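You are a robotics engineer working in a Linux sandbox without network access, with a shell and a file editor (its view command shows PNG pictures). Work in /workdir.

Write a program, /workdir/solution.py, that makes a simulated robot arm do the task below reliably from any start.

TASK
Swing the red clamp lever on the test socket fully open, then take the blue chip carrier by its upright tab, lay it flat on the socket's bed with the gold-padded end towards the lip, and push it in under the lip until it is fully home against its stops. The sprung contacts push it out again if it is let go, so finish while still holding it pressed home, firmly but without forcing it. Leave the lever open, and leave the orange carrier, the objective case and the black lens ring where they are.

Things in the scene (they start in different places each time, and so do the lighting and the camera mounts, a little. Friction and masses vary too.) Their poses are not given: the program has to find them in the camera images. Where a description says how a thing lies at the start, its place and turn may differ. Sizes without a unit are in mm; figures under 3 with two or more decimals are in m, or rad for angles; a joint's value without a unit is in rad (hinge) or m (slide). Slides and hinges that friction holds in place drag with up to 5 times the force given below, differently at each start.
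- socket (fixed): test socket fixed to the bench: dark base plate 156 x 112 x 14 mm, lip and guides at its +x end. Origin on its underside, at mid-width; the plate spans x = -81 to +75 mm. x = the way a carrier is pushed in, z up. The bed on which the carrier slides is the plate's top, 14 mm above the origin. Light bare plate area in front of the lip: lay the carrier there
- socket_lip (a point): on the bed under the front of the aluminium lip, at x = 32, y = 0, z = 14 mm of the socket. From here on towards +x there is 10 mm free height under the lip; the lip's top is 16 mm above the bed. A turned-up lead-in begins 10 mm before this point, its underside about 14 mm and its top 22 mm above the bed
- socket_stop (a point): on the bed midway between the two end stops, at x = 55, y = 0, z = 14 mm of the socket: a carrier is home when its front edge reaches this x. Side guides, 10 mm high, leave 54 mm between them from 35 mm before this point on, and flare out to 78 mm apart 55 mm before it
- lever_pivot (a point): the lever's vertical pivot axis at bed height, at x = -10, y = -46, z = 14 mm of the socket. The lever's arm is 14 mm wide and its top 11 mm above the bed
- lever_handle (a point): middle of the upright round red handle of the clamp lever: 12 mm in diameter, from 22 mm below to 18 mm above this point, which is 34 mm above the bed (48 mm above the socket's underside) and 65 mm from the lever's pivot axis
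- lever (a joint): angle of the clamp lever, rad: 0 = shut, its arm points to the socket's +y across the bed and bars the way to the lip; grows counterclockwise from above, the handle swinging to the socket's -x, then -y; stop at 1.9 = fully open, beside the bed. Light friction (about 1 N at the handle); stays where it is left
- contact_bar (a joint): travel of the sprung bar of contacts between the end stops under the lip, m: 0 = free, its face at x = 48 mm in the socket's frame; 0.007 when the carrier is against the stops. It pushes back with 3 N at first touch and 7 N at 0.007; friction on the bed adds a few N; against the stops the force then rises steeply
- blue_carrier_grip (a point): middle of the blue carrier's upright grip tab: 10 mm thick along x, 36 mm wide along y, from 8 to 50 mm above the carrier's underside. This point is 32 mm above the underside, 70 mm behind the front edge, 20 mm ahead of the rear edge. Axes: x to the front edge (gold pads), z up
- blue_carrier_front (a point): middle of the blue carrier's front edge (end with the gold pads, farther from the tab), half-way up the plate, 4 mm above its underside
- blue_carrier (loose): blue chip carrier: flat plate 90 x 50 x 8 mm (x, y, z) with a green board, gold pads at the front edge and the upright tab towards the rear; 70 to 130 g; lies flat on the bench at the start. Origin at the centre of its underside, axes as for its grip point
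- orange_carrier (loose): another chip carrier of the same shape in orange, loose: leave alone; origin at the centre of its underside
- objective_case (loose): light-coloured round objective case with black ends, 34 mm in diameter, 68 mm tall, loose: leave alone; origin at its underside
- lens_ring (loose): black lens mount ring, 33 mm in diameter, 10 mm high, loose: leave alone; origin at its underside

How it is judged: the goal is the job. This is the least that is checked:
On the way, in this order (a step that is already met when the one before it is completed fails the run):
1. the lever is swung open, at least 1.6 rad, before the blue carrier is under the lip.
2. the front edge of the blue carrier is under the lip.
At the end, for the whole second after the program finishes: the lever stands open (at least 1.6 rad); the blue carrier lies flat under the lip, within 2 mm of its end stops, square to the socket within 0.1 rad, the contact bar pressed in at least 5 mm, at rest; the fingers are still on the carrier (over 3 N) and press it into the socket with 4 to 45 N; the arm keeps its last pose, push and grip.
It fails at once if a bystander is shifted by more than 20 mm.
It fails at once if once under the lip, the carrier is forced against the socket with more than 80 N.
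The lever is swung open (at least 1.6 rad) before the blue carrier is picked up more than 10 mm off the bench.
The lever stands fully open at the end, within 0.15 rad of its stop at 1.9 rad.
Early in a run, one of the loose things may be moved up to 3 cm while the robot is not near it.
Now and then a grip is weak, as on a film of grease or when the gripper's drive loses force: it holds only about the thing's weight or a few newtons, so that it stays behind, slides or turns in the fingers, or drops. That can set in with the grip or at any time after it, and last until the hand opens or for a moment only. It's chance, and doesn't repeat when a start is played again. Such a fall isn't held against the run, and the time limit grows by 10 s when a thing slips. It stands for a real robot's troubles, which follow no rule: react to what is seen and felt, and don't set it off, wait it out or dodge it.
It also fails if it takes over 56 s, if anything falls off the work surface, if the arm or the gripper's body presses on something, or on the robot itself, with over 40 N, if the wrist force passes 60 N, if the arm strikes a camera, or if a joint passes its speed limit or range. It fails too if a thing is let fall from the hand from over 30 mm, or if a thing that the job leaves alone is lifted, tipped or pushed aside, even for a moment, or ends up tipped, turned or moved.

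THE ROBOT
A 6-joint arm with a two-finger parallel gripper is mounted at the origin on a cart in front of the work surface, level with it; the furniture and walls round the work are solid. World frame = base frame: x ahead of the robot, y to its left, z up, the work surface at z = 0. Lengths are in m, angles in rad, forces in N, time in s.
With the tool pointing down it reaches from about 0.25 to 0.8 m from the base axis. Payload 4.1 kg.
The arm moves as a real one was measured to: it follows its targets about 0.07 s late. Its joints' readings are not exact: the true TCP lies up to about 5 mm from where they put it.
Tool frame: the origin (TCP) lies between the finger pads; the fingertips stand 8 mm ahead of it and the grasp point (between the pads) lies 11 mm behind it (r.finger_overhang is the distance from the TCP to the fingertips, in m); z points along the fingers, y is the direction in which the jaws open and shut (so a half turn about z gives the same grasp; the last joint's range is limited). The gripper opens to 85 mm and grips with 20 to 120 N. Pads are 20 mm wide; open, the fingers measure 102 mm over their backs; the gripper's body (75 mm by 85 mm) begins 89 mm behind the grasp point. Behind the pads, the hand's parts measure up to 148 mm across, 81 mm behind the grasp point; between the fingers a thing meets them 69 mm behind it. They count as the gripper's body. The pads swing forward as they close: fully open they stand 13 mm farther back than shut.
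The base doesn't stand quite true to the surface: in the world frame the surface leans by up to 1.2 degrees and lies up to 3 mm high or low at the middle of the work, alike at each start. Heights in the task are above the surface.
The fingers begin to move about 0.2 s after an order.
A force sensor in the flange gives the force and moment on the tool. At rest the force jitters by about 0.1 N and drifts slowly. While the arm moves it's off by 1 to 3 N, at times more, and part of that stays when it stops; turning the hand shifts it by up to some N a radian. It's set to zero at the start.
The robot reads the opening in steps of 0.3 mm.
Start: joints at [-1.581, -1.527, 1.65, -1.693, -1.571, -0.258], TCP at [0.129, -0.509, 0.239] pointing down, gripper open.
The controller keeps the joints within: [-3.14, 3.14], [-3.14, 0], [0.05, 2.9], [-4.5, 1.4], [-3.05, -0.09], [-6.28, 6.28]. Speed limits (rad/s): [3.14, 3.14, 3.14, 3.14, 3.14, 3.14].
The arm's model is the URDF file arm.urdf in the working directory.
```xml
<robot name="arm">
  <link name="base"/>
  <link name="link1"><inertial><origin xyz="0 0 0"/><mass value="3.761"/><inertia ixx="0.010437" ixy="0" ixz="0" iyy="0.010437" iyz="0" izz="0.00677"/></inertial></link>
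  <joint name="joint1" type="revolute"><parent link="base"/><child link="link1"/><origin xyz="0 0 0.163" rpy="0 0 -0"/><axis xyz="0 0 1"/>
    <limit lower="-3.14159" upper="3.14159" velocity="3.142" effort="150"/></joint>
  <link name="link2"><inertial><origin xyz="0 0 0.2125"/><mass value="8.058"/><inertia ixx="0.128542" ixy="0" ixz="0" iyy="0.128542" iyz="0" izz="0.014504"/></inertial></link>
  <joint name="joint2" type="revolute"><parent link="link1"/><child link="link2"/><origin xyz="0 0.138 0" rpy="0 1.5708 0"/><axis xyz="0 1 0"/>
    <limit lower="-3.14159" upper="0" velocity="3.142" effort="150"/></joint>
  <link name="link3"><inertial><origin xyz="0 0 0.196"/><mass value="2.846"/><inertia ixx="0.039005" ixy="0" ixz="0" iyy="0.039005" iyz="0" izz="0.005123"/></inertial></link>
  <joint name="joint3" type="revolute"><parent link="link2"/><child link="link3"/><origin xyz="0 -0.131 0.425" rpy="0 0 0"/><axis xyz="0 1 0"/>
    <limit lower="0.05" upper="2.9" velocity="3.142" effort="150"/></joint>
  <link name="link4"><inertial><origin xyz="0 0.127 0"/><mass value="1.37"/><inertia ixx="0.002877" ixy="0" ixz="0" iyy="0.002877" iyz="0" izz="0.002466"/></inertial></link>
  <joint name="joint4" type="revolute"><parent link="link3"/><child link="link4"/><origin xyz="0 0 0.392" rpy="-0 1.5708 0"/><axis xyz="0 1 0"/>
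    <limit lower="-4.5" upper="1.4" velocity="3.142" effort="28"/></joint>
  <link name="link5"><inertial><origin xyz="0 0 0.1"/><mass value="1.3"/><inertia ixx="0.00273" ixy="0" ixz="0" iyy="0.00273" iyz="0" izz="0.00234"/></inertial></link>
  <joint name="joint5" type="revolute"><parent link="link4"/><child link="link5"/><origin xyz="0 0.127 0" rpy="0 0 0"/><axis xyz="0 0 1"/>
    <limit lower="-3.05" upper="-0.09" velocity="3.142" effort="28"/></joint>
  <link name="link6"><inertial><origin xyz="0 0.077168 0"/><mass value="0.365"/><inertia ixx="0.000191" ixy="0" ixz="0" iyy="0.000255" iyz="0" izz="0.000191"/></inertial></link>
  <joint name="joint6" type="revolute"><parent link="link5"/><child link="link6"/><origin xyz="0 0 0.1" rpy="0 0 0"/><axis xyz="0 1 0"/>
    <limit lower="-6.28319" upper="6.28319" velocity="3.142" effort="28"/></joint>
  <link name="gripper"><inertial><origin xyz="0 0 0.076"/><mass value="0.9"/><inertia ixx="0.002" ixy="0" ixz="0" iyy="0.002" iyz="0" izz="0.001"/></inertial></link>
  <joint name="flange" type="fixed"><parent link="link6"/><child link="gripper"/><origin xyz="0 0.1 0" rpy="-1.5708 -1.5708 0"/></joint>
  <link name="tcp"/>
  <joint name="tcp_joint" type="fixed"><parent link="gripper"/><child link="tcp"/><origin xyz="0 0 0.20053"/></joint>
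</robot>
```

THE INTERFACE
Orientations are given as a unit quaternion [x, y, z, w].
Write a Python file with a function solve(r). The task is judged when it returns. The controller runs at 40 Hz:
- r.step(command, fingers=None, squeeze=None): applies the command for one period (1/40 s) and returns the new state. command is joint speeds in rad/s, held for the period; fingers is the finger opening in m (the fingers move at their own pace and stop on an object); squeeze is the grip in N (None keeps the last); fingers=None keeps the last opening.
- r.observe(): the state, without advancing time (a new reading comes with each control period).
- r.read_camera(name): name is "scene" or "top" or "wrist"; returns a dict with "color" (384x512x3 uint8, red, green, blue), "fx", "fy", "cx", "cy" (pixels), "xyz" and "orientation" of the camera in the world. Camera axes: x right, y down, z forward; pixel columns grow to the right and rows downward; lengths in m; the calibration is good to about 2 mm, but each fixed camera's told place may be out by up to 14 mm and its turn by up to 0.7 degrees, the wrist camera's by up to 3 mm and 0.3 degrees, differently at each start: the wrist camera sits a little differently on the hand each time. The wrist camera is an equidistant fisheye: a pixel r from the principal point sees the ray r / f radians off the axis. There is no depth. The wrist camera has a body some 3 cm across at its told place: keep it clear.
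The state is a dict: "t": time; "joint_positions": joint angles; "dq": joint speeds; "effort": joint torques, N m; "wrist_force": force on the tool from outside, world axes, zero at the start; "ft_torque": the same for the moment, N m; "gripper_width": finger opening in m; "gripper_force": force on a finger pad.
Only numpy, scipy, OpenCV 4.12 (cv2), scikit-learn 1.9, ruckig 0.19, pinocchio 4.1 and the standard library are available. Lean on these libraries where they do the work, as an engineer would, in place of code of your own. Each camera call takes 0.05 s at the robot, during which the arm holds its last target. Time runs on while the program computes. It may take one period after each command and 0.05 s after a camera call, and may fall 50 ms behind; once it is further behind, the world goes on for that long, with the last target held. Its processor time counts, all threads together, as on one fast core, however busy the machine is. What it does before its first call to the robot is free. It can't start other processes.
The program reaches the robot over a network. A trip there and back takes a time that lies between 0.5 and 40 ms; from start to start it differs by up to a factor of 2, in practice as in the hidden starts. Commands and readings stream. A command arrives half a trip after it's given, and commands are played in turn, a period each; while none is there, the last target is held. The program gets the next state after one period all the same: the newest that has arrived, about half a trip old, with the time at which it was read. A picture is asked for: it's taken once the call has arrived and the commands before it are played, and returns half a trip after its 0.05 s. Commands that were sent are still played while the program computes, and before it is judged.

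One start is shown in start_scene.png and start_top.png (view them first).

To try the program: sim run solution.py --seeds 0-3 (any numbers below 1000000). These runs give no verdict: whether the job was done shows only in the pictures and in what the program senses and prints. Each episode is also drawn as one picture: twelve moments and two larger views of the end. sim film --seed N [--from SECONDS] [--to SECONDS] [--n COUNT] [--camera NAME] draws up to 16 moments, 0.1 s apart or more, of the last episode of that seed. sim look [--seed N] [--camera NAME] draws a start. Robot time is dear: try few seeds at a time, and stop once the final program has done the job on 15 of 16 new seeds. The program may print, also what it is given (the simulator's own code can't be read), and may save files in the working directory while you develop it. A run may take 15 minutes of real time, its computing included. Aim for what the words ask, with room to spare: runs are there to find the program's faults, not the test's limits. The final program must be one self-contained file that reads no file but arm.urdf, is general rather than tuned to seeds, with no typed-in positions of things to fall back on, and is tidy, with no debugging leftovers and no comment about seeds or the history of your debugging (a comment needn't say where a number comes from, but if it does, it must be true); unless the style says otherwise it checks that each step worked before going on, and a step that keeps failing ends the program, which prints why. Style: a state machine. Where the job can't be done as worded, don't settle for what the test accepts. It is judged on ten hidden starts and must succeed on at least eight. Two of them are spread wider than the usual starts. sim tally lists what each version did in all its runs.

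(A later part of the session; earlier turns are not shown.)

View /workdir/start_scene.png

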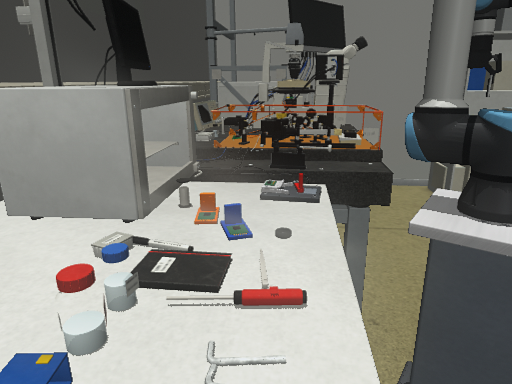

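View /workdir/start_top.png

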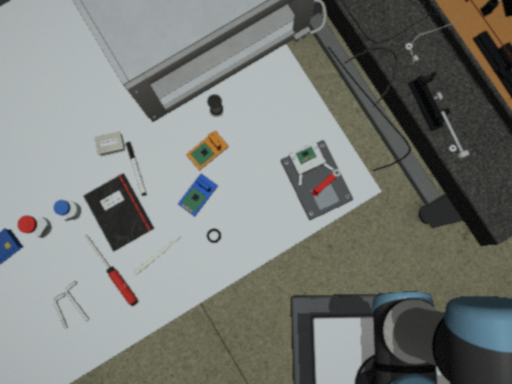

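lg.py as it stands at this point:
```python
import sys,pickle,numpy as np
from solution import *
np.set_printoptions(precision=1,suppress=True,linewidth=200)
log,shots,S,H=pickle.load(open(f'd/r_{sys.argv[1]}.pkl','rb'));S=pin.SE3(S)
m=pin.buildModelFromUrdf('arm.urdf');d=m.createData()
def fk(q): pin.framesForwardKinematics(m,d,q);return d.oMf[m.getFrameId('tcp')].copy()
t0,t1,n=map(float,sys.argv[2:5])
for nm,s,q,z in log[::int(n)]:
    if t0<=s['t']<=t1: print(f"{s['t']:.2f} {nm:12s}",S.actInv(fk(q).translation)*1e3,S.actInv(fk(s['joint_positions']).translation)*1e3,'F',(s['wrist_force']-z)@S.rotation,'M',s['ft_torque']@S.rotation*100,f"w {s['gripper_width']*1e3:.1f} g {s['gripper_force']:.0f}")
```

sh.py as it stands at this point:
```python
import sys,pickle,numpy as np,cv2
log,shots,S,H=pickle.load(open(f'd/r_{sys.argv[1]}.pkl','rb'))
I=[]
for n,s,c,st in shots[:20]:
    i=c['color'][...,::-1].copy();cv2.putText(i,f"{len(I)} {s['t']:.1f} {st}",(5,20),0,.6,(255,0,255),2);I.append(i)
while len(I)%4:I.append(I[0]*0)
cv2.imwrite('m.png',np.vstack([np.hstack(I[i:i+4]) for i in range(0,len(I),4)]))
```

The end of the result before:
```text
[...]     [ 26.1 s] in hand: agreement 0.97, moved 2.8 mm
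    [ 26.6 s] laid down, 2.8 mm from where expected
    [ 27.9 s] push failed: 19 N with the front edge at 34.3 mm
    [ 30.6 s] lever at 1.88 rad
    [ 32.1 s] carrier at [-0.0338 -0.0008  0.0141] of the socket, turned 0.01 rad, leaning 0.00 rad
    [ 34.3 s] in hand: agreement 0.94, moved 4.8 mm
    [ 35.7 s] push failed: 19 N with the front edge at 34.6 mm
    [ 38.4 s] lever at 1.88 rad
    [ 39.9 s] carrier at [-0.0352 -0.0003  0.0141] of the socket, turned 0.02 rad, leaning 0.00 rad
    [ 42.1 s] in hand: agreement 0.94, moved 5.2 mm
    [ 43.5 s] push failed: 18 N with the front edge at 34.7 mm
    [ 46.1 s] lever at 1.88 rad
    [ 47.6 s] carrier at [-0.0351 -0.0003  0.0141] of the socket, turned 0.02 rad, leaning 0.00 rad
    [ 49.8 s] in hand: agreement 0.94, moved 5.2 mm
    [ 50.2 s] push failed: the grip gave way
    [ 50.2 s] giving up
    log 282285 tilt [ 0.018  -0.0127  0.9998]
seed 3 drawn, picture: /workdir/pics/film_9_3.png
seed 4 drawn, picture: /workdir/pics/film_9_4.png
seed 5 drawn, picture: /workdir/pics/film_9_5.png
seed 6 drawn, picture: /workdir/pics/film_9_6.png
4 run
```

```bash
cd /workdir; python lg.py 300703 26.4 28.8 2;python lg.py 304872 49.8 56 4; python lg.py 282285 15.5 17 2; python lg.py 282285 49.2 51 2;python lg.py 304872 15.9 18.5 4; python sh.py 304872
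```

View /workdir/m.png

```text
26.44 grasp        [-57.9  -1.6  36.1] [-57.9  -1.7  36.1] F [-0.1 -0.3 -0.2] M [  1. -21.   6.] w 31.9 g 0
26.49 grasp        [-57.9  -1.6  36.1] [-57.9  -1.6  36.1] F [-0.2  0.3 -0. ] M [  0.8 -20.9   6.5] w 31.9 g 0
26.54 grasp        [-57.9  -1.6  36.1] [-57.9  -1.6  36.1] F [-0.3  0.1 -0.1] M [  0.7 -21.3   6.1] w 31.9 g 0
26.59 grasp        [-57.9  -1.6  36.1] [-57.9  -1.7  36.1] F [-0.  -0.1 -0. ] M [  0.3 -20.5   5.8] w 31.9 g 0
26.64 grasp        [-57.9  -1.6  36.1] [-57.9  -1.7  36.1] F [-0.4  0.  -0.1] M [  0.8 -21.3   6.5] w 27.3 g 0
26.69 grasp        [-57.9  -1.6  36.1] [-57.9  -1.6  36.1] F [-0.   0.1  0.1] M [  0.5 -21.2   6.5] w 19.7 g 0
26.74 grasp        [-57.9  -1.6  36.1] [-57.9  -1.6  36.1] F [-0.2  0.3  0.7] M [ 4.7 -2.6  5.7] w 12.5 g 1
26.79 grasp        [-57.9  -1.6  36.1] [-57.6  -1.8  36.4] F [-1.3  0.7  3.9] M [ 15.7 -17.7   9.5] w 7.6 g 62
26.84 grasp        [-57.9  -1.6  36.1] [-57.6  -1.8  36.4] F [-0.8  0.3  3.6] M [  6.7 -35.5   7.1] w 7.6 g 62
26.89 grasp        [-57.9  -1.6  36.1] [-57.6  -1.8  36.4] F [-0.5  0.6  3.6] M [  6.8 -36.5   7.6] w 7.6 g 62
26.94 grasp        [-57.9  -1.6  36.1] [-57.6  -1.8  36.4] F [-0.6  0.3  3.5] M [  7.5 -35.7   8.3] w 7.6 g 62
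26.99 grasp        [-57.9  -1.6  36.1] [-57.6  -1.8  36.4] F [-0.7  0.3  3.7] M [  6.3 -36.7   7.9] w 7.6 g 62
27.04 grasp        [-57.9  -1.6  36.1] [-57.6  -1.7  36.4] F [-0.6  0.3  3.5] M [  6.8 -35.7   8.2] w 7.6 g 62
27.16 push         [-57.9  -1.6  36.1] [-57.6  -1.8  36.4] F [-0.5  0.4  3.7] M [  6.7 -37.    8.4] w 7.6 g 62
27.21 push         [-58.   -1.7  36.1] [-57.7  -1.8  36.4] F [-0.2  0.1  3.6] M [ -3.1 -40.1   6.8] w 7.6 g 62
27.26 push         [-58.3  -1.8  36.1] [-57.7  -1.7  36.4] F [0.3 0.1 3.4] M [-17.4 -61.2   2.6] w 7.6 g 62
27.31 push         [-58.7  -1.9  36.1] [-57.8  -1.7  36.5] F [0.9 0.5 6.1] M [-26.7 -74.2   6.3] w 7.6 g 62
27.36 push         [-59.2  -2.1  36. ] [-57.9  -2.   36.7] F [ 2.4  0.3 10.6] M [ -31.4 -102.4   11.3] w 7.6 g 63
27.41 push         [-59.7  -2.2  36. ] [-58.   -2.3  37. ] F [ 2.1  1.1 16.3] M [   5.7 -105.5   12.8] w 7.6 g 63
27.46 push         [-59.8  -2.3  36.1] [-58.1  -2.7  37.4] F [ 1.9  1.5 20.9] M [  45.2 -109.    11.9] w 7.6 g 64
27.51 push         [-59.5  -2.3  36.3] [-58.1  -3.   37.7] F [ 1.8  1.6 20.6] M [ 70.  -99.7  10.1] w 7.6 g 64
27.56 push         [-58.9  -2.3  36.6] [-58.1  -3.1  37.8] F [ 1.3  0.7 17.3] M [ 23.  -91.3  11.4] w 7.6 g 63
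27.61 push         [-58.1  -2.3  36.8] [-58.   -3.   37.8] F [-2.8  0.3 17. ] M [-2.5 10.2 14.1] w 7.6 g 63
27.66 push         [-57.   -2.3  37. ] [-57.6  -2.9  37.9] F [-4.  -0.3 16.3] M [-15.2  41.   10.4] w 7.6 g 63
27.71 push         [-55.7  -2.3  37.1] [-56.7  -2.9  38. ] F [-2.9 -0.9 13.2] M [-16.4  28.5   9.1] w 7.6 g 63
27.76 push         [-54.2  -2.3  37.3] [-55.6  -2.8  38. ] F [-3.4 -0.2 11.4] M [-11.2  21.2   7.9] w 7.6 g 63
27.81 push         [-52.7  -2.3  37.4] [-54.3  -2.7  38.1] F [-2.9  0.2 10.8] M [-8.6 13.5  8.9] w 7.6 g 63
27.86 push         [-51.2  -2.3  37.5] [-52.8  -2.7  38.1] F [-2.4 -0.3 10.2] M [-8.9  8.   9. ] w 7.6 g 62
27.91 push         [-49.7  -2.3  37.6] [-51.4  -2.6  38.1] F [-2.4  0.4  9.3] M [-6.5  5.2  8. ] w 7.6 g 62
27.96 push         [-48.2  -2.3  37.6] [-49.9  -2.6  38.2] F [-2.5  0.1  8.2] M [-7.9  1.6  7.8] w 7.6 g 62
28.01 push         [-46.7  -2.3  37.7] [-48.4  -2.5  38.2] F [-2.4 -0.3  7.3] M [-8.3 -0.4  6.3] w 7.6 g 62
28.06 push         [-45.3  -2.3  37.7] [-47.   -2.5  38.2] F [-2.2  0.7  6.4] M [-6.1 -2.6  7.2] w 7.6 g 62
28.11 push         [-43.9  -2.3  37.8] [-45.5  -2.5  38.2] F [-1.8  0.4  6.2] M [-6.3 -4.5  7.7] w 7.6 g 62
28.16 push         [-42.5  -2.3  37.8] [-44.1  -2.5  38.3] F [-2.2  0.3  5.9] M [-5.2 -5.1  7.3] w 7.6 g 62
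28.21 push         [-41.1  -2.3  37.8] [-42.7  -2.5  38.3] F [-2.   0.3  5.7] M [-4.9 -5.4  7.1] w 7.6 g 62
28.26 push         [-39.8  -2.3  37.9] [-41.4  -2.5  38.3] F [-2.1 -0.1  5.7] M [-6.2 -6.8  6.8] w 7.6 g 62
28.31 push         [-38.6  -2.3  37.9] [-40.1  -2.5  38.3] F [-2.  -0.5  6.2] M [-6.2 -1.9  8.6] w 7.6 g 62
28.36 push         [-37.3  -2.3  37.9] [-38.9  -2.4  38.3] F [-5.1 -0.2  7.6] M [-7.9 77.7 19.5] w 7.6 g 62
28.41 push         [-36.1  -2.3  38. ] [-37.9  -2.5  38.3] F [-8.8  0.8 11.3] M [ -5.4 194.6  36.9] w 7.6 g 63
28.46 back_off     [-35.6  -2.3  38.1] [-37.3  -2.6  38.2] F [-22.4  -0.3  19.7] M [-20.9 558.4  84.8] w 7.6 g 64
28.51 back_off     [-35.7  -2.3  38.1] [-37.   -2.7  38.3] F [-25.4   0.3  20.8] M [ -1.2 639.4 101.8] w 7.6 g 64
28.56 back_off     [-36.1  -2.3  38.1] [-36.9  -2.7  38.3] F [-22.8   0.1  18.8] M [ -9.8 569.   94.8] w 7.6 g 64
28.61 back_off     [-37.   -2.3  38.1] [-37.   -2.7  38.3] F [-17.3  -0.6  13.9] M [-39.1 414.   78.2] w 7.6 g 63
28.66 back_off     [-38.3  -2.3  38.1] [-37.3  -2.7  38.3] F [-7.7 -0.5  7.2] M [-53.  161.8  50.7] w 7.6 g 62
28.71 back_off     [-40.   -2.3  38.1] [-37.9  -2.5  38.3] F [ 0.  -0.3  2.3] M [-38.9 -47.1  10.4] w 7.6 g 62
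28.76 back_off     [-42.2  -2.3  38.1] [-39.2  -2.5  38.3] F [ 1.1 -0.2  2.2] M [-22.5 -63.4   2.7] w 7.6 g 62
49.96 push         [-59.5  -1.   36.2] [-59.3  -1.   36.4] F [-0.9 -0.2  3.1] M [-5.2 -6.8  2.8] w 7.2 g 62
50.06 push         [-59.6  -1.5  36.1] [-59.3  -1.1  36.5] F [-3.6  1.2  9.5] M [-5.4 41.3  1.1] w 7.2 g 63
50.16 push         [-59.7  -1.9  36.2] [-59.  -2.  37.] F [-4.   2.5 20.1] M [62.7 90.  10.4] w 7.2 g 64
50.26 push         [-58.8  -1.9  36.6] [-58.7  -2.6  37.4] F [-3.3  1.1 14.9] M [17.1 62.4 10.1] w 7.2 g 64
50.36 push         [-56.9  -1.9  36.9] [-57.8  -2.4  37.5] F [-2.8  0.3 10.2] M [-26.   46.4   3.9] w 7.2 g 63
50.46 push         [-54.1  -1.8  37.1] [-55.7  -2.3  37.6] F [-2.7 -0.3  8.9] M [-16.7  37.3   4. ] w 7.2 g 63
50.56 push         [-51.1  -1.8  37.2] [-52.9  -2.2  37.7] F [-2.4  0.5  7.9] M [-12.   30.4   4.6] w 7.2 g 63
50.66 push         [-48.1  -1.8  37.3] [-49.9  -2.1  37.7] F [-1.8  0.5  6. ] M [-11.9  25.8   3.6] w 7.2 g 63
50.76 push         [-45.1  -1.8  37.3] [-46.9  -2.1  37.7] F [-2.4  0.4  6.1] M [-10.1  25.    3.6] w 7.2 g 63
50.86 push         [-42.3  -1.8  37.4] [-44.   -2.1  37.8] F [-2.1  0.5  5.4] M [-9.4 21.9  3.7] w 7.2 g 63
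50.96 push         [-39.7  -1.8  37.4] [-41.3  -2.1  37.8] F [-2.1  0.3  5.8] M [-9.1 21.1  3.4] w 7.2 g 63
51.06 push         [-37.2  -1.8  37.5] [-38.7  -2.   37.8] F [-1.7  0.4  5.3] M [-9.8 20.3  3.1] w 7.2 g 63
51.16 push         [-34.9  -1.8  37.6] [-36.8  -2.1  37.8] F [-15.7   0.8  15.2] M [ -3.1 393.3  51.6] w 7.2 g 64
51.26 push         [-33.7  -1.8  37.7] [-34.7  -2.1  37.9] F [-4.8 -0.7  4.1] M [-68.3 115.4   2. ] w 7.2 g 63
51.36 push         [-31.6  -1.8  37.7] [-33.3  -2.1  37.9] F [-6.5  0.7  5.1] M [-43.7 159.3  14. ] w 7.2 g 63
51.46 push         [-29.5  -1.8  37.8] [-31.3  -2.1  37.9] F [-6.3  0.7  5.2] M [-47.6 172.3  16.1] w 7.2 g 63
51.56 push         [-27.5  -1.8  37.8] [-29.3  -2.1  37.9] F [-6.3  0.7  4.9] M [-52.6 179.9  16.5] w 7.2 g 63
51.66 push         [-25.7  -1.8  37.8] [-27.4  -2.1  37.9] F [-7.8  0.4  4.6] M [-55.3 186.8  16.8] w 7.2 g 63
51.76 push         [-23.9  -1.8  37.8] [-25.5  -2.1  37.9] F [-7.3  0.6  5.3] M [-57.2 189.   16.8] w 7.2 g 63
51.86 push         [-22.2  -1.8  37.9] [-23.8  -2.1  37.9] F [-7.1  0.3  4.8] M [-61.2 192.3  18.1] w 7.2 g 63
51.96 push         [-20.7  -1.8  37.9] [-22.2  -2.1  37.9] F [-7.7  0.   4.6] M [-63.3 194.6  18.1] w 7.2 g 63
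52.06 push         [-19.4  -1.8  38. ] [-20.9  -2.1  38. ] F [-11.    0.7   7.5] M [-48.5 304.8  23.8] w 7.2 g 63
52.16 push         [-18.5  -1.8  38.1] [-19.9  -2.1  38. ] F [-11.7   0.9   6.8] M [-51.5 323.8  23.9] w 7.2 g 63
52.26 push         [-17.8  -1.8  38.1] [-19.1  -2.1  38. ] F [-11.4   0.9   5.6] M [-43.2 313.9  24.2] w 7.2 g 63
52.36 push         [-17.3  -1.8  38.2] [-18.5  -2.1  38.1] F [-12.1   0.8   5.6] M [-46.7 322.6  23.7] w 7.2 g 63
52.46 push         [-17.   -1.8  38.2] [-18.1  -2.1  38.1] F [-12.4   1.    6. ] M [-45.9 330.5  24.2] w 7.2 g 63
52.56 push         [-16.7  -1.8  38.3] [-17.8  -2.   38.1] F [-12.3   1.4   5.7] M [-46.5 334.2  25.1] w 7.2 g 63
52.66 push         [-16.5  -1.8  38.3] [-17.6  -2.   38.2] F [-12.7   1.4   5.5] M [-46.9 335.6  25.6] w 7.2 g 63
52.76 push         [-16.3  -1.8  38.4] [-17.4  -2.   38.2] F [-12.5   0.7   5.4] M [-47.1 338.3  25.1] w 7.2 g 63
52.86 push         [-16.1  -1.8  38.4] [-17.2  -2.   38.2] F [-13.7   0.6   5.3] M [-45.6 361.1  27.2] w 7.2 g 63
52.96 push         [-15.9  -1.8  38.5] [-17.   -2.   38.2] F [-13.    0.6   5.1] M [-48.5 346.7  24.3] w 7.2 g 63
53.06 push         [-15.7  -1.8  38.5] [-16.9  -2.   38.3] F [-12.5   0.9   4.7] M [-47.  343.5  25.9] w 7.2 g 63
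53.16 push         [-15.5  -1.8  38.5] [-16.7  -2.   38.3] F [-12.9   0.6   4.8] M [-47.8 354.1  25.2] w 7.2 g 63
53.26 push         [-15.3  -1.8  38.6] [-16.5  -2.   38.3] F [-13.1   0.9   4.4] M [-48.9 355.2  25.8] w 7.2 g 63
53.36 push         [-15.1  -1.8  38.6] [-16.3  -2.   38.3] F [-12.9   1.1   4.6] M [-48.8 356.4  25.7] w 7.2 g 63
53.46 push         [-14.9  -1.8  38.6] [-16.1  -2.   38.3] F [-13.7   0.8   4.3] M [-48.1 372.2  26. ] w 7.2 g 63
53.56 push         [-14.7  -1.8  38.6] [-15.9  -2.   38.3] F [-13.6   0.9   4.1] M [-47.9 373.6  26.9] w 7.2 g 63
53.66 push         [-14.5  -1.8  38.6] [-15.7  -2.   38.3] F [-13.4   0.9   4.3] M [-48.1 365.3  26.7] w 7.2 g 63
53.76 push         [-14.3  -1.8  38.6] [-15.5  -2.   38.3] F [-13.6   0.5   4.4] M [-47.6 369.6  26.7] w 7.2 g 63
53.86 push         [-14.1  -1.8  38.6] [-15.4  -2.   38.3] F [-13.9   0.8   4.2] M [-47.9 372.2  26.8] w 7.2 g 63
53.96 push         [-13.9  -1.8  38.7] [-15.2  -2.   38.3] F [-13.5   0.8   4.4] M [-47.4 375.4  27.2] w 7.2 g 63
54.06 push         [-13.7  -1.8  38.7] [-15.   -2.   38.3] F [-14.    0.7   4.6] M [-47.2 378.7  27.2] w 7.2 g 63
54.16 push         [-13.6  -1.8  38.7] [-14.9  -2.   38.4] F [-13.9   0.5   4.5] M [-48.7 380.4  27.7] w 7.2 g 63
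54.26 push         [-13.4  -1.8  38.7] [-14.7  -2.   38.4] F [-14.1   0.6   4.6] M [-49.3 384.2  27.5] w 7.2 g 63
54.36 push         [-13.2  -1.8  38.8] [-14.6  -2.   38.4] F [-15.3   0.6   5.3] M [-42.5 416.7  29.9] w 7.2 g 63
54.46 push         [-13.1  -1.8  38.8] [-14.5  -2.   38.4] F [-16.4   0.9   5.8] M [-38.7 446.4  31.6] w 7.2 g 63
54.56 push         [-13.   -1.8  38.9] [-14.5  -2.   38.4] F [-17.1   0.9   6.1] M [-36.4 468.3  32.4] w 7.2 g 63
54.66 push         [-12.9  -1.8  38.9] [-14.5  -1.9  38.5] F [-17.3   1.1   5.8] M [-36.3 481.9  32.2] w 7.2 g 63
54.76 push         [-12.8  -1.8  39. ] [-14.4  -1.9  38.5] F [-17.7   1.3   5.8] M [-32.9 494.3  35.1] w 7.2 g 63
54.86 push         [-12.8  -1.8  39. ] [-14.4  -1.9  38.5] F [-18.1   1.5   5.8] M [-32.7 503.2  34.7] w 7.2 g 63
54.96 push         [-12.7  -1.8  39.1] [-14.4  -1.9  38.5] F [-18.2   1.2   5.5] M [-33.7 508.   34.8] w 7.2 g 63
55.06 confirm      [-12.7  -1.8  39.1] [-14.3  -1.9  38.6] F [-18.5   1.4   5.5] M [-32.1 513.7  34.9] w 7.2 g 63
55.16 confirm      [-12.7  -1.8  39.1] [-14.3  -1.9  38.6] F [-18.5   1.2   5.2] M [-31.6 514.9  35.4] w 7.2 g 63
15.50 grasp        [12.5 97.6 26.9] [12.5 97.6 26.9] F [-1.3 -3.8  0.6] M [-1.   3.5 -8.8] w 31.9 g 0
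15.55 grasp        [12.5 97.6 26.9] [12.5 97.6 26.9] F [-1.4 -3.9  0.3] M [-1.3  4.  -8.7] w 31.9 g 0
15.60 grasp        [12.5 97.6 26.9] [12.5 97.6 26.9] F [-0.1  0.1 -0.2] M [-0.6  3.7 -8.7] w 31.9 g 0
15.65 grasp        [12.5 97.6 26.9] [12.5 97.6 26.9] F [-0.2  0.1  0.1] M [-1.5  4.1 -9.3] w 31.9 g 0
15.70 grasp        [12.5 97.6 26.9] [12.5 97.6 26.9] F [-0.1  0.3  0.1] M [-0.   3.8 -9.1] w 31.9 g 0
15.75 grasp        [12.5 97.6 26.9] [12.5 97.6 26.9] F [-0.1  0.   0.1] M [-0.6  3.7 -8.9] w 31.9 g 0
15.80 grasp        [12.5 97.6 26.9] [12.5 97.6 26.9] F [ 0.1 -0.1 -0. ] M [-1.8  2.9 -9. ] w 29.6 g 0
15.85 grasp        [12.5 97.6 26.9] [12.5 97.6 26.9] F [0. 0. 0.] M [-1.   2.8 -8.9] w 22.4 g 0
15.90 grasp        [12.5 97.6 26.9] [12.5 97.6 26.9] F [ 0.1  0.1 -0.2] M [-22.7   5.1  -9.8] w 14.8 g 1
15.95 grasp        [12.5 97.6 26.9] [12.7 97.4 27.1] F [-3.9 -1.3 17.5] M [57.8 69.7 -2.5] w 7.9 g 48
16.00 grasp        [12.5 97.6 26.9] [13.3 97.5 28. ] F [-3.   1.7 16.6] M [147.5  74.3   5.4] w 6.9 g 59
16.05 grasp        [12.5 97.6 26.9] [13.3 97.6 28.2] F [-3.   1.7 15.7] M [138.1  69.2   4.9] w 6.9 g 59
16.10 grasp        [12.5 97.6 26.9] [13.3 97.6 28.2] F [-3.   1.9 15.5] M [138.1  67.2   5.3] w 6.9 g 59
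16.15 grasp        [12.5 97.6 26.9] [13.3 97.6 28.2] F [-2.9  1.9 15.4] M [137.5  66.5   6. ] w 6.9 g 59
16.20 grasp        [12.5 97.6 26.9] [13.3 97.6 28.2] F [-2.9  1.7 15.5] M [136.6  65.9   5.5] w 6.9 g 59
16.25 grasp        [12.5 97.6 26.9] [13.3 97.6 28.2] F [-2.9  1.8 15.7] M [136.9  66.4   5.1] w 6.9 g 59
16.36 lift         [12.5 97.6 27. ] [13.3 97.6 28.2] F [-2.8  1.7 15.4] M [136.8  65.3   5.3] w 6.9 g 59
16.41 lift         [12.5 97.6 27.6] [13.3 97.6 28.3] F [-2.4  2.1 14.5] M [144.8  54.5   4.8] w 6.9 g 59
16.46 lift         [12.5 97.6 28.9] [13.2 97.8 28.7] F [-1.2  2.4 11.3] M [148.5  25.2  -0.1] w 6.9 g 59
16.51 lift         [12.5 97.6 30.7] [13.  97.8 29.5] F [0.5 1.1 2.6] M [ 47.9 -11.  -10.4] w 6.9 g 59
16.56 put_down     [12.4 97.7 31.8] [12.5 97.7 30.5] F [-0.   0.2 -1.9] M [-0.5 13.  -8.2] w 6.9 g 59
16.61 put_down     [12.4 97.7 31.8] [12.5 97.7 31.5] F [-0.3 -0.4 -1.7] M [-3.7  6.4 -8.4] w 6.9 g 59
16.66 put_down     [12.4 97.7 31.8] [12.5 97.7 31.8] F [ 0.  -0.2 -1.8] M [-3.9  5.7 -9.7] w 6.9 g 59
16.76 put_down     [12.4 97.7 31.8] [12.4 97.7 31.7] F [-0.2 -0.5 -1.7] M [ -4.2   6.1 -10.2] w 6.9 g 59
16.81 put_down     [12.4 97.7 31.8] [12.4 97.7 31.7] F [-0.1 -0.4 -1.9] M [-3.7  6.6 -9.9] w 6.9 g 59
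16.86 put_down     [12.4 97.7 31.8] [12.4 97.7 31.7] F [-0.1 -0.3 -1.6] M [-4.3  6.4 -9.3] w 6.9 g 59
16.91 put_down     [12.4 97.7 31.8] [12.4 97.7 31.7] F [ 0.1 -0.4 -1.9] M [-4.   6.6 -9.9] w 6.9 g 59
16.96 put_down     [12.4 97.7 31.8] [12.4 97.7 31.7] F [-0.2 -0.3 -1.6] M [-4.1  6.9 -9.6] w 6.9 g 59
49.23 grasp        [-60.1  -0.8  36.1] [-60.1  -0.8  36.1] F [-0.1  0.   0.1] M [-14.7  11.1 -21.9] w 31.9 g 0
49.27 grasp        [-60.1  -0.8  36.1] [-60.1  -0.8  36.1] F [ 0.  -0.   0.2] M [-14.2  11.2 -21.8] w 31.9 g 0
49.33 grasp        [-60.1  -0.8  36.1] [-60.1  -0.8  36.1] F [ 0.1  0.1 -0. ] M [-14.5  11.1 -20.7] w 31.9 g 0
49.38 grasp        [-60.1  -0.8  36.1] [-60.1  -0.8  36.1] F [-0.  -0.1 -0.1] M [-14.6  11.4 -21.5] w 29.6 g 0
49.42 grasp        [-60.1  -0.8  36.1] [-60.1  -0.8  36.1] F [-0.  -0.2 -0.3] M [-15.3  10.8 -22.3] w 22.4 g 0
49.48 grasp        [-60.1  -0.8  36.1] [-60.1  -0.8  36.1] F [-0.  -0.1 -0.1] M [-15.8  11.  -21.7] w 14.8 g 0
49.52 grasp        [-60.1  -0.8  36.1] [-60.   -0.9  36.2] F [-0.9  0.5  7.5] M [  3.   -5.2 -16.7] w 7.9 g 45
49.58 grasp        [-60.1  -0.8  36.1] [-59.9  -1.   36.4] F [-0.5 -0.2  3.4] M [-14.1  -5.6 -22.4] w 7.2 g 62
49.62 grasp        [-60.1  -0.8  36.1] [-59.9  -1.   36.4] F [-0.4  0.1  3.1] M [-11.9  -5.9 -20. ] w 7.2 g 62
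49.67 grasp        [-60.1  -0.8  36.1] [-59.9  -1.   36.4] F [-0.3 -0.1  3.1] M [-12.   -6.6 -21.1] w 7.2 g 62
49.73 grasp        [-60.1  -0.8  36.1] [-59.9  -1.   36.4] F [-0.4  0.   3.2] M [-11.6  -6.1 -20.5] w 7.2 g 62
49.77 grasp        [-60.1  -0.8  36.1] [-59.9  -1.   36.4] F [-0.4  0.   3.2] M [-12.   -6.1 -21.4] w 7.2 g 62
49.83 grasp        [-60.1  -0.8  36.1] [-59.9  -1.   36.4] F [-0.2 -0.   3.1] M [-11.4  -5.9 -21. ] w 7.2 g 62
49.92 push         [-60.1  -0.9  36.1] [-59.9  -1.   36.4] F [-0.5 -0.1  3.1] M [-17.6  -6.4 -22.6] w 7.2 g 62
49.98 push         [-60.2  -1.   36.1] [-60.   -1.   36.4] F [-0.3  0.2  2.7] M [-26.7  -6.2 -24. ] w 7.2 g 62
50.02 push         [-60.4  -1.3  36.1] [-60.   -0.9  36.4] F [0.5 1.  2.9] M [  3.  -21.8 -17.3] w 7.2 g 62
50.08 push         [-60.7  -1.7  36. ] [-60.1  -0.9  36.4] F [0.6 1.7 2.7] M [  2.4 -30.2 -18. ] w 7.9 g 53
50.12 push         [-60.9  -2.   36. ] [-60.4  -1.3  36.3] F [0.  1.  0.3] M [-11.6  -4.8 -18. ] w 9.5 g 12
50.17 push         [-61.   -2.3  36. ] [-60.7  -1.9  36.1] F [0.1 0.8 0.4] M [-25.5   0.1 -17.8] w 9.5 g 7
50.23 push         [-61.1  -2.3  36. ] [-60.9  -2.4  36.1] F [-0.5  0.4  0.1] M [-31.9   3.6 -19. ] w 9.5 g 7
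15.96 grasp        [ 13.6 118.9  22.2] [ 13.6 118.9  22.2] F [-0.1  0.  -0. ] M [-3.8 -3.   1.1] w 31.9 g 0
16.06 grasp        [ 13.6 118.9  22.2] [ 13.6 118.9  22.2] F [-0.1 -0.1  0.1] M [-4.1 -3.6  1. ] w 31.9 g 0
16.16 grasp        [ 13.6 118.9  22.2] [ 13.6 118.9  22.2] F [ 0.1  0.1 -0.2] M [-3.4 -3.6  1.1] w 19.7 g 0
16.26 grasp        [ 13.6 118.9  22.2] [ 13.7 118.9  22.4] F [-0.4  0.4  3.3] M [-6.1 10.1 -0.9] w 7.2 g 62
16.36 grasp        [ 13.6 118.9  22.2] [ 13.7 118.9  22.4] F [-0.9  0.7  3.4] M [ 1.1 14.7  0. ] w 7.2 g 62
16.46 grasp        [ 13.6 118.9  22.2] [ 13.7 118.9  22.4] F [-0.9  1.   3.4] M [ 7.  12.7 -1.2] w 7.2 g 62
16.62 lift         [ 13.6 118.9  22.2] [ 13.6 118.9  22.2] F [-0.3  0.6  0.8] M [-0.4 -5.7  0.2] w 9.5 g 8
16.73 lift         [ 13.6 118.9  23.4] [ 13.5 118.9  22.4] F [-0.5  0.1 -1. ] M [-8.3 -5.4  0.8] w 9.5 g 8
16.82 lift         [ 13.6 119.   27. ] [ 13.4 119.   24.3] F [-0.4 -0.  -2.2] M [-10.5  -5.    1.5] w 9.5 g 7
16.93 lift         [ 13.5 119.1  31.3] [ 13.5 119.   28.3] F [ 0.1  1.1 -1.1] M [-10.8  -4.3   0.5] w 9.5 g 6
17.02 lift         [ 13.5 119.2  33.8] [ 13.5 119.1  32.2] F [-0.2 -0.4 -0.8] M [-13.   -4.6   1.3] w 9.5 g 6
17.12 lift         [ 13.5 119.2  34.2] [ 13.6 119.1  34. ] F [-0.3 -0.3 -1. ] M [-9.7 -5.1  1.4] w 9.5 g 7
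17.23 lift         [ 13.5 119.2  34.2] [ 13.5 119.1  34.2] F [ 0.2  0.1 -0.7] M [-10.1 -11.2   1.6] w 9.5 g 7
17.38 put_down     [ 13.5 119.2  34.2] [ 13.5 119.1  34.2] F [ 0.   0.1 -0.5] M [ -9.8 -11.    1.6] w 9.5 g 7
17.54 put_down     [ 13.5 119.2  34.2] [ 13.5 119.1  34.2] F [ 0.2  0.1 -0.4] M [ -9.3 -10.8   1.9] w 9.5 g 7
17.64 put_down     [ 13.5 119.2  34.2] [ 13.5 119.1  34.2] F [ 0.3  0.2 -0.5] M [ -8.9 -10.    0.7] w 9.5 g 7
17.74 put_down     [ 13.5 119.2  34.2] [ 13.5 119.1  34.2] F [ 0.3  0.6 -0.6] M [ -8.9 -10.7   0.9] w 9.5 g 7
17.84 put_down     [ 13.5 119.1  33.3] [ 13.6 119.1  34. ] F [-0.2  0.5  1. ] M [ 1.6 -1.6  1. ] w 9.5 g 8
17.94 put_down     [ 13.5 119.1  32.1] [ 13.6 119.1  33. ] F [-0.4  0.3  0.9] M [ 2.2 -2.3  0.6] w 9.5 g 8
18.04 put_down     [ 13.5 119.1  30.9] [ 13.6 119.1  31.8] F [-1.2 -0.   0.9] M [ 5.8 -0.2  1.3] w 9.5 g 8
18.14 put_down     [ 13.5 119.1  29.7] [ 13.6 119.1  30.6] F [-1.  -0.5  1. ] M [ 8.7 -0.3  2.7] w 9.5 g 8
18.24 put_down     [ 13.5 119.   28.5] [ 13.6 119.1  29.3] F [-0.4 -0.2  1.2] M [9.6 0.6 0.6] w 9.5 g 9
18.34 put_down     [ 13.6 119.   27.3] [ 13.6 119.1  28.2] F [-0.2  0.2  1.4] M [ 9.2 -0.5  1.2] w 9.5 g 9
18.44 put_down     [ 13.6 119.   26.1] [ 13.6 119.1  27. ] F [-0.8  0.5  1.1] M [10.4  0.5  1.6] w 9.5 g 9
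```

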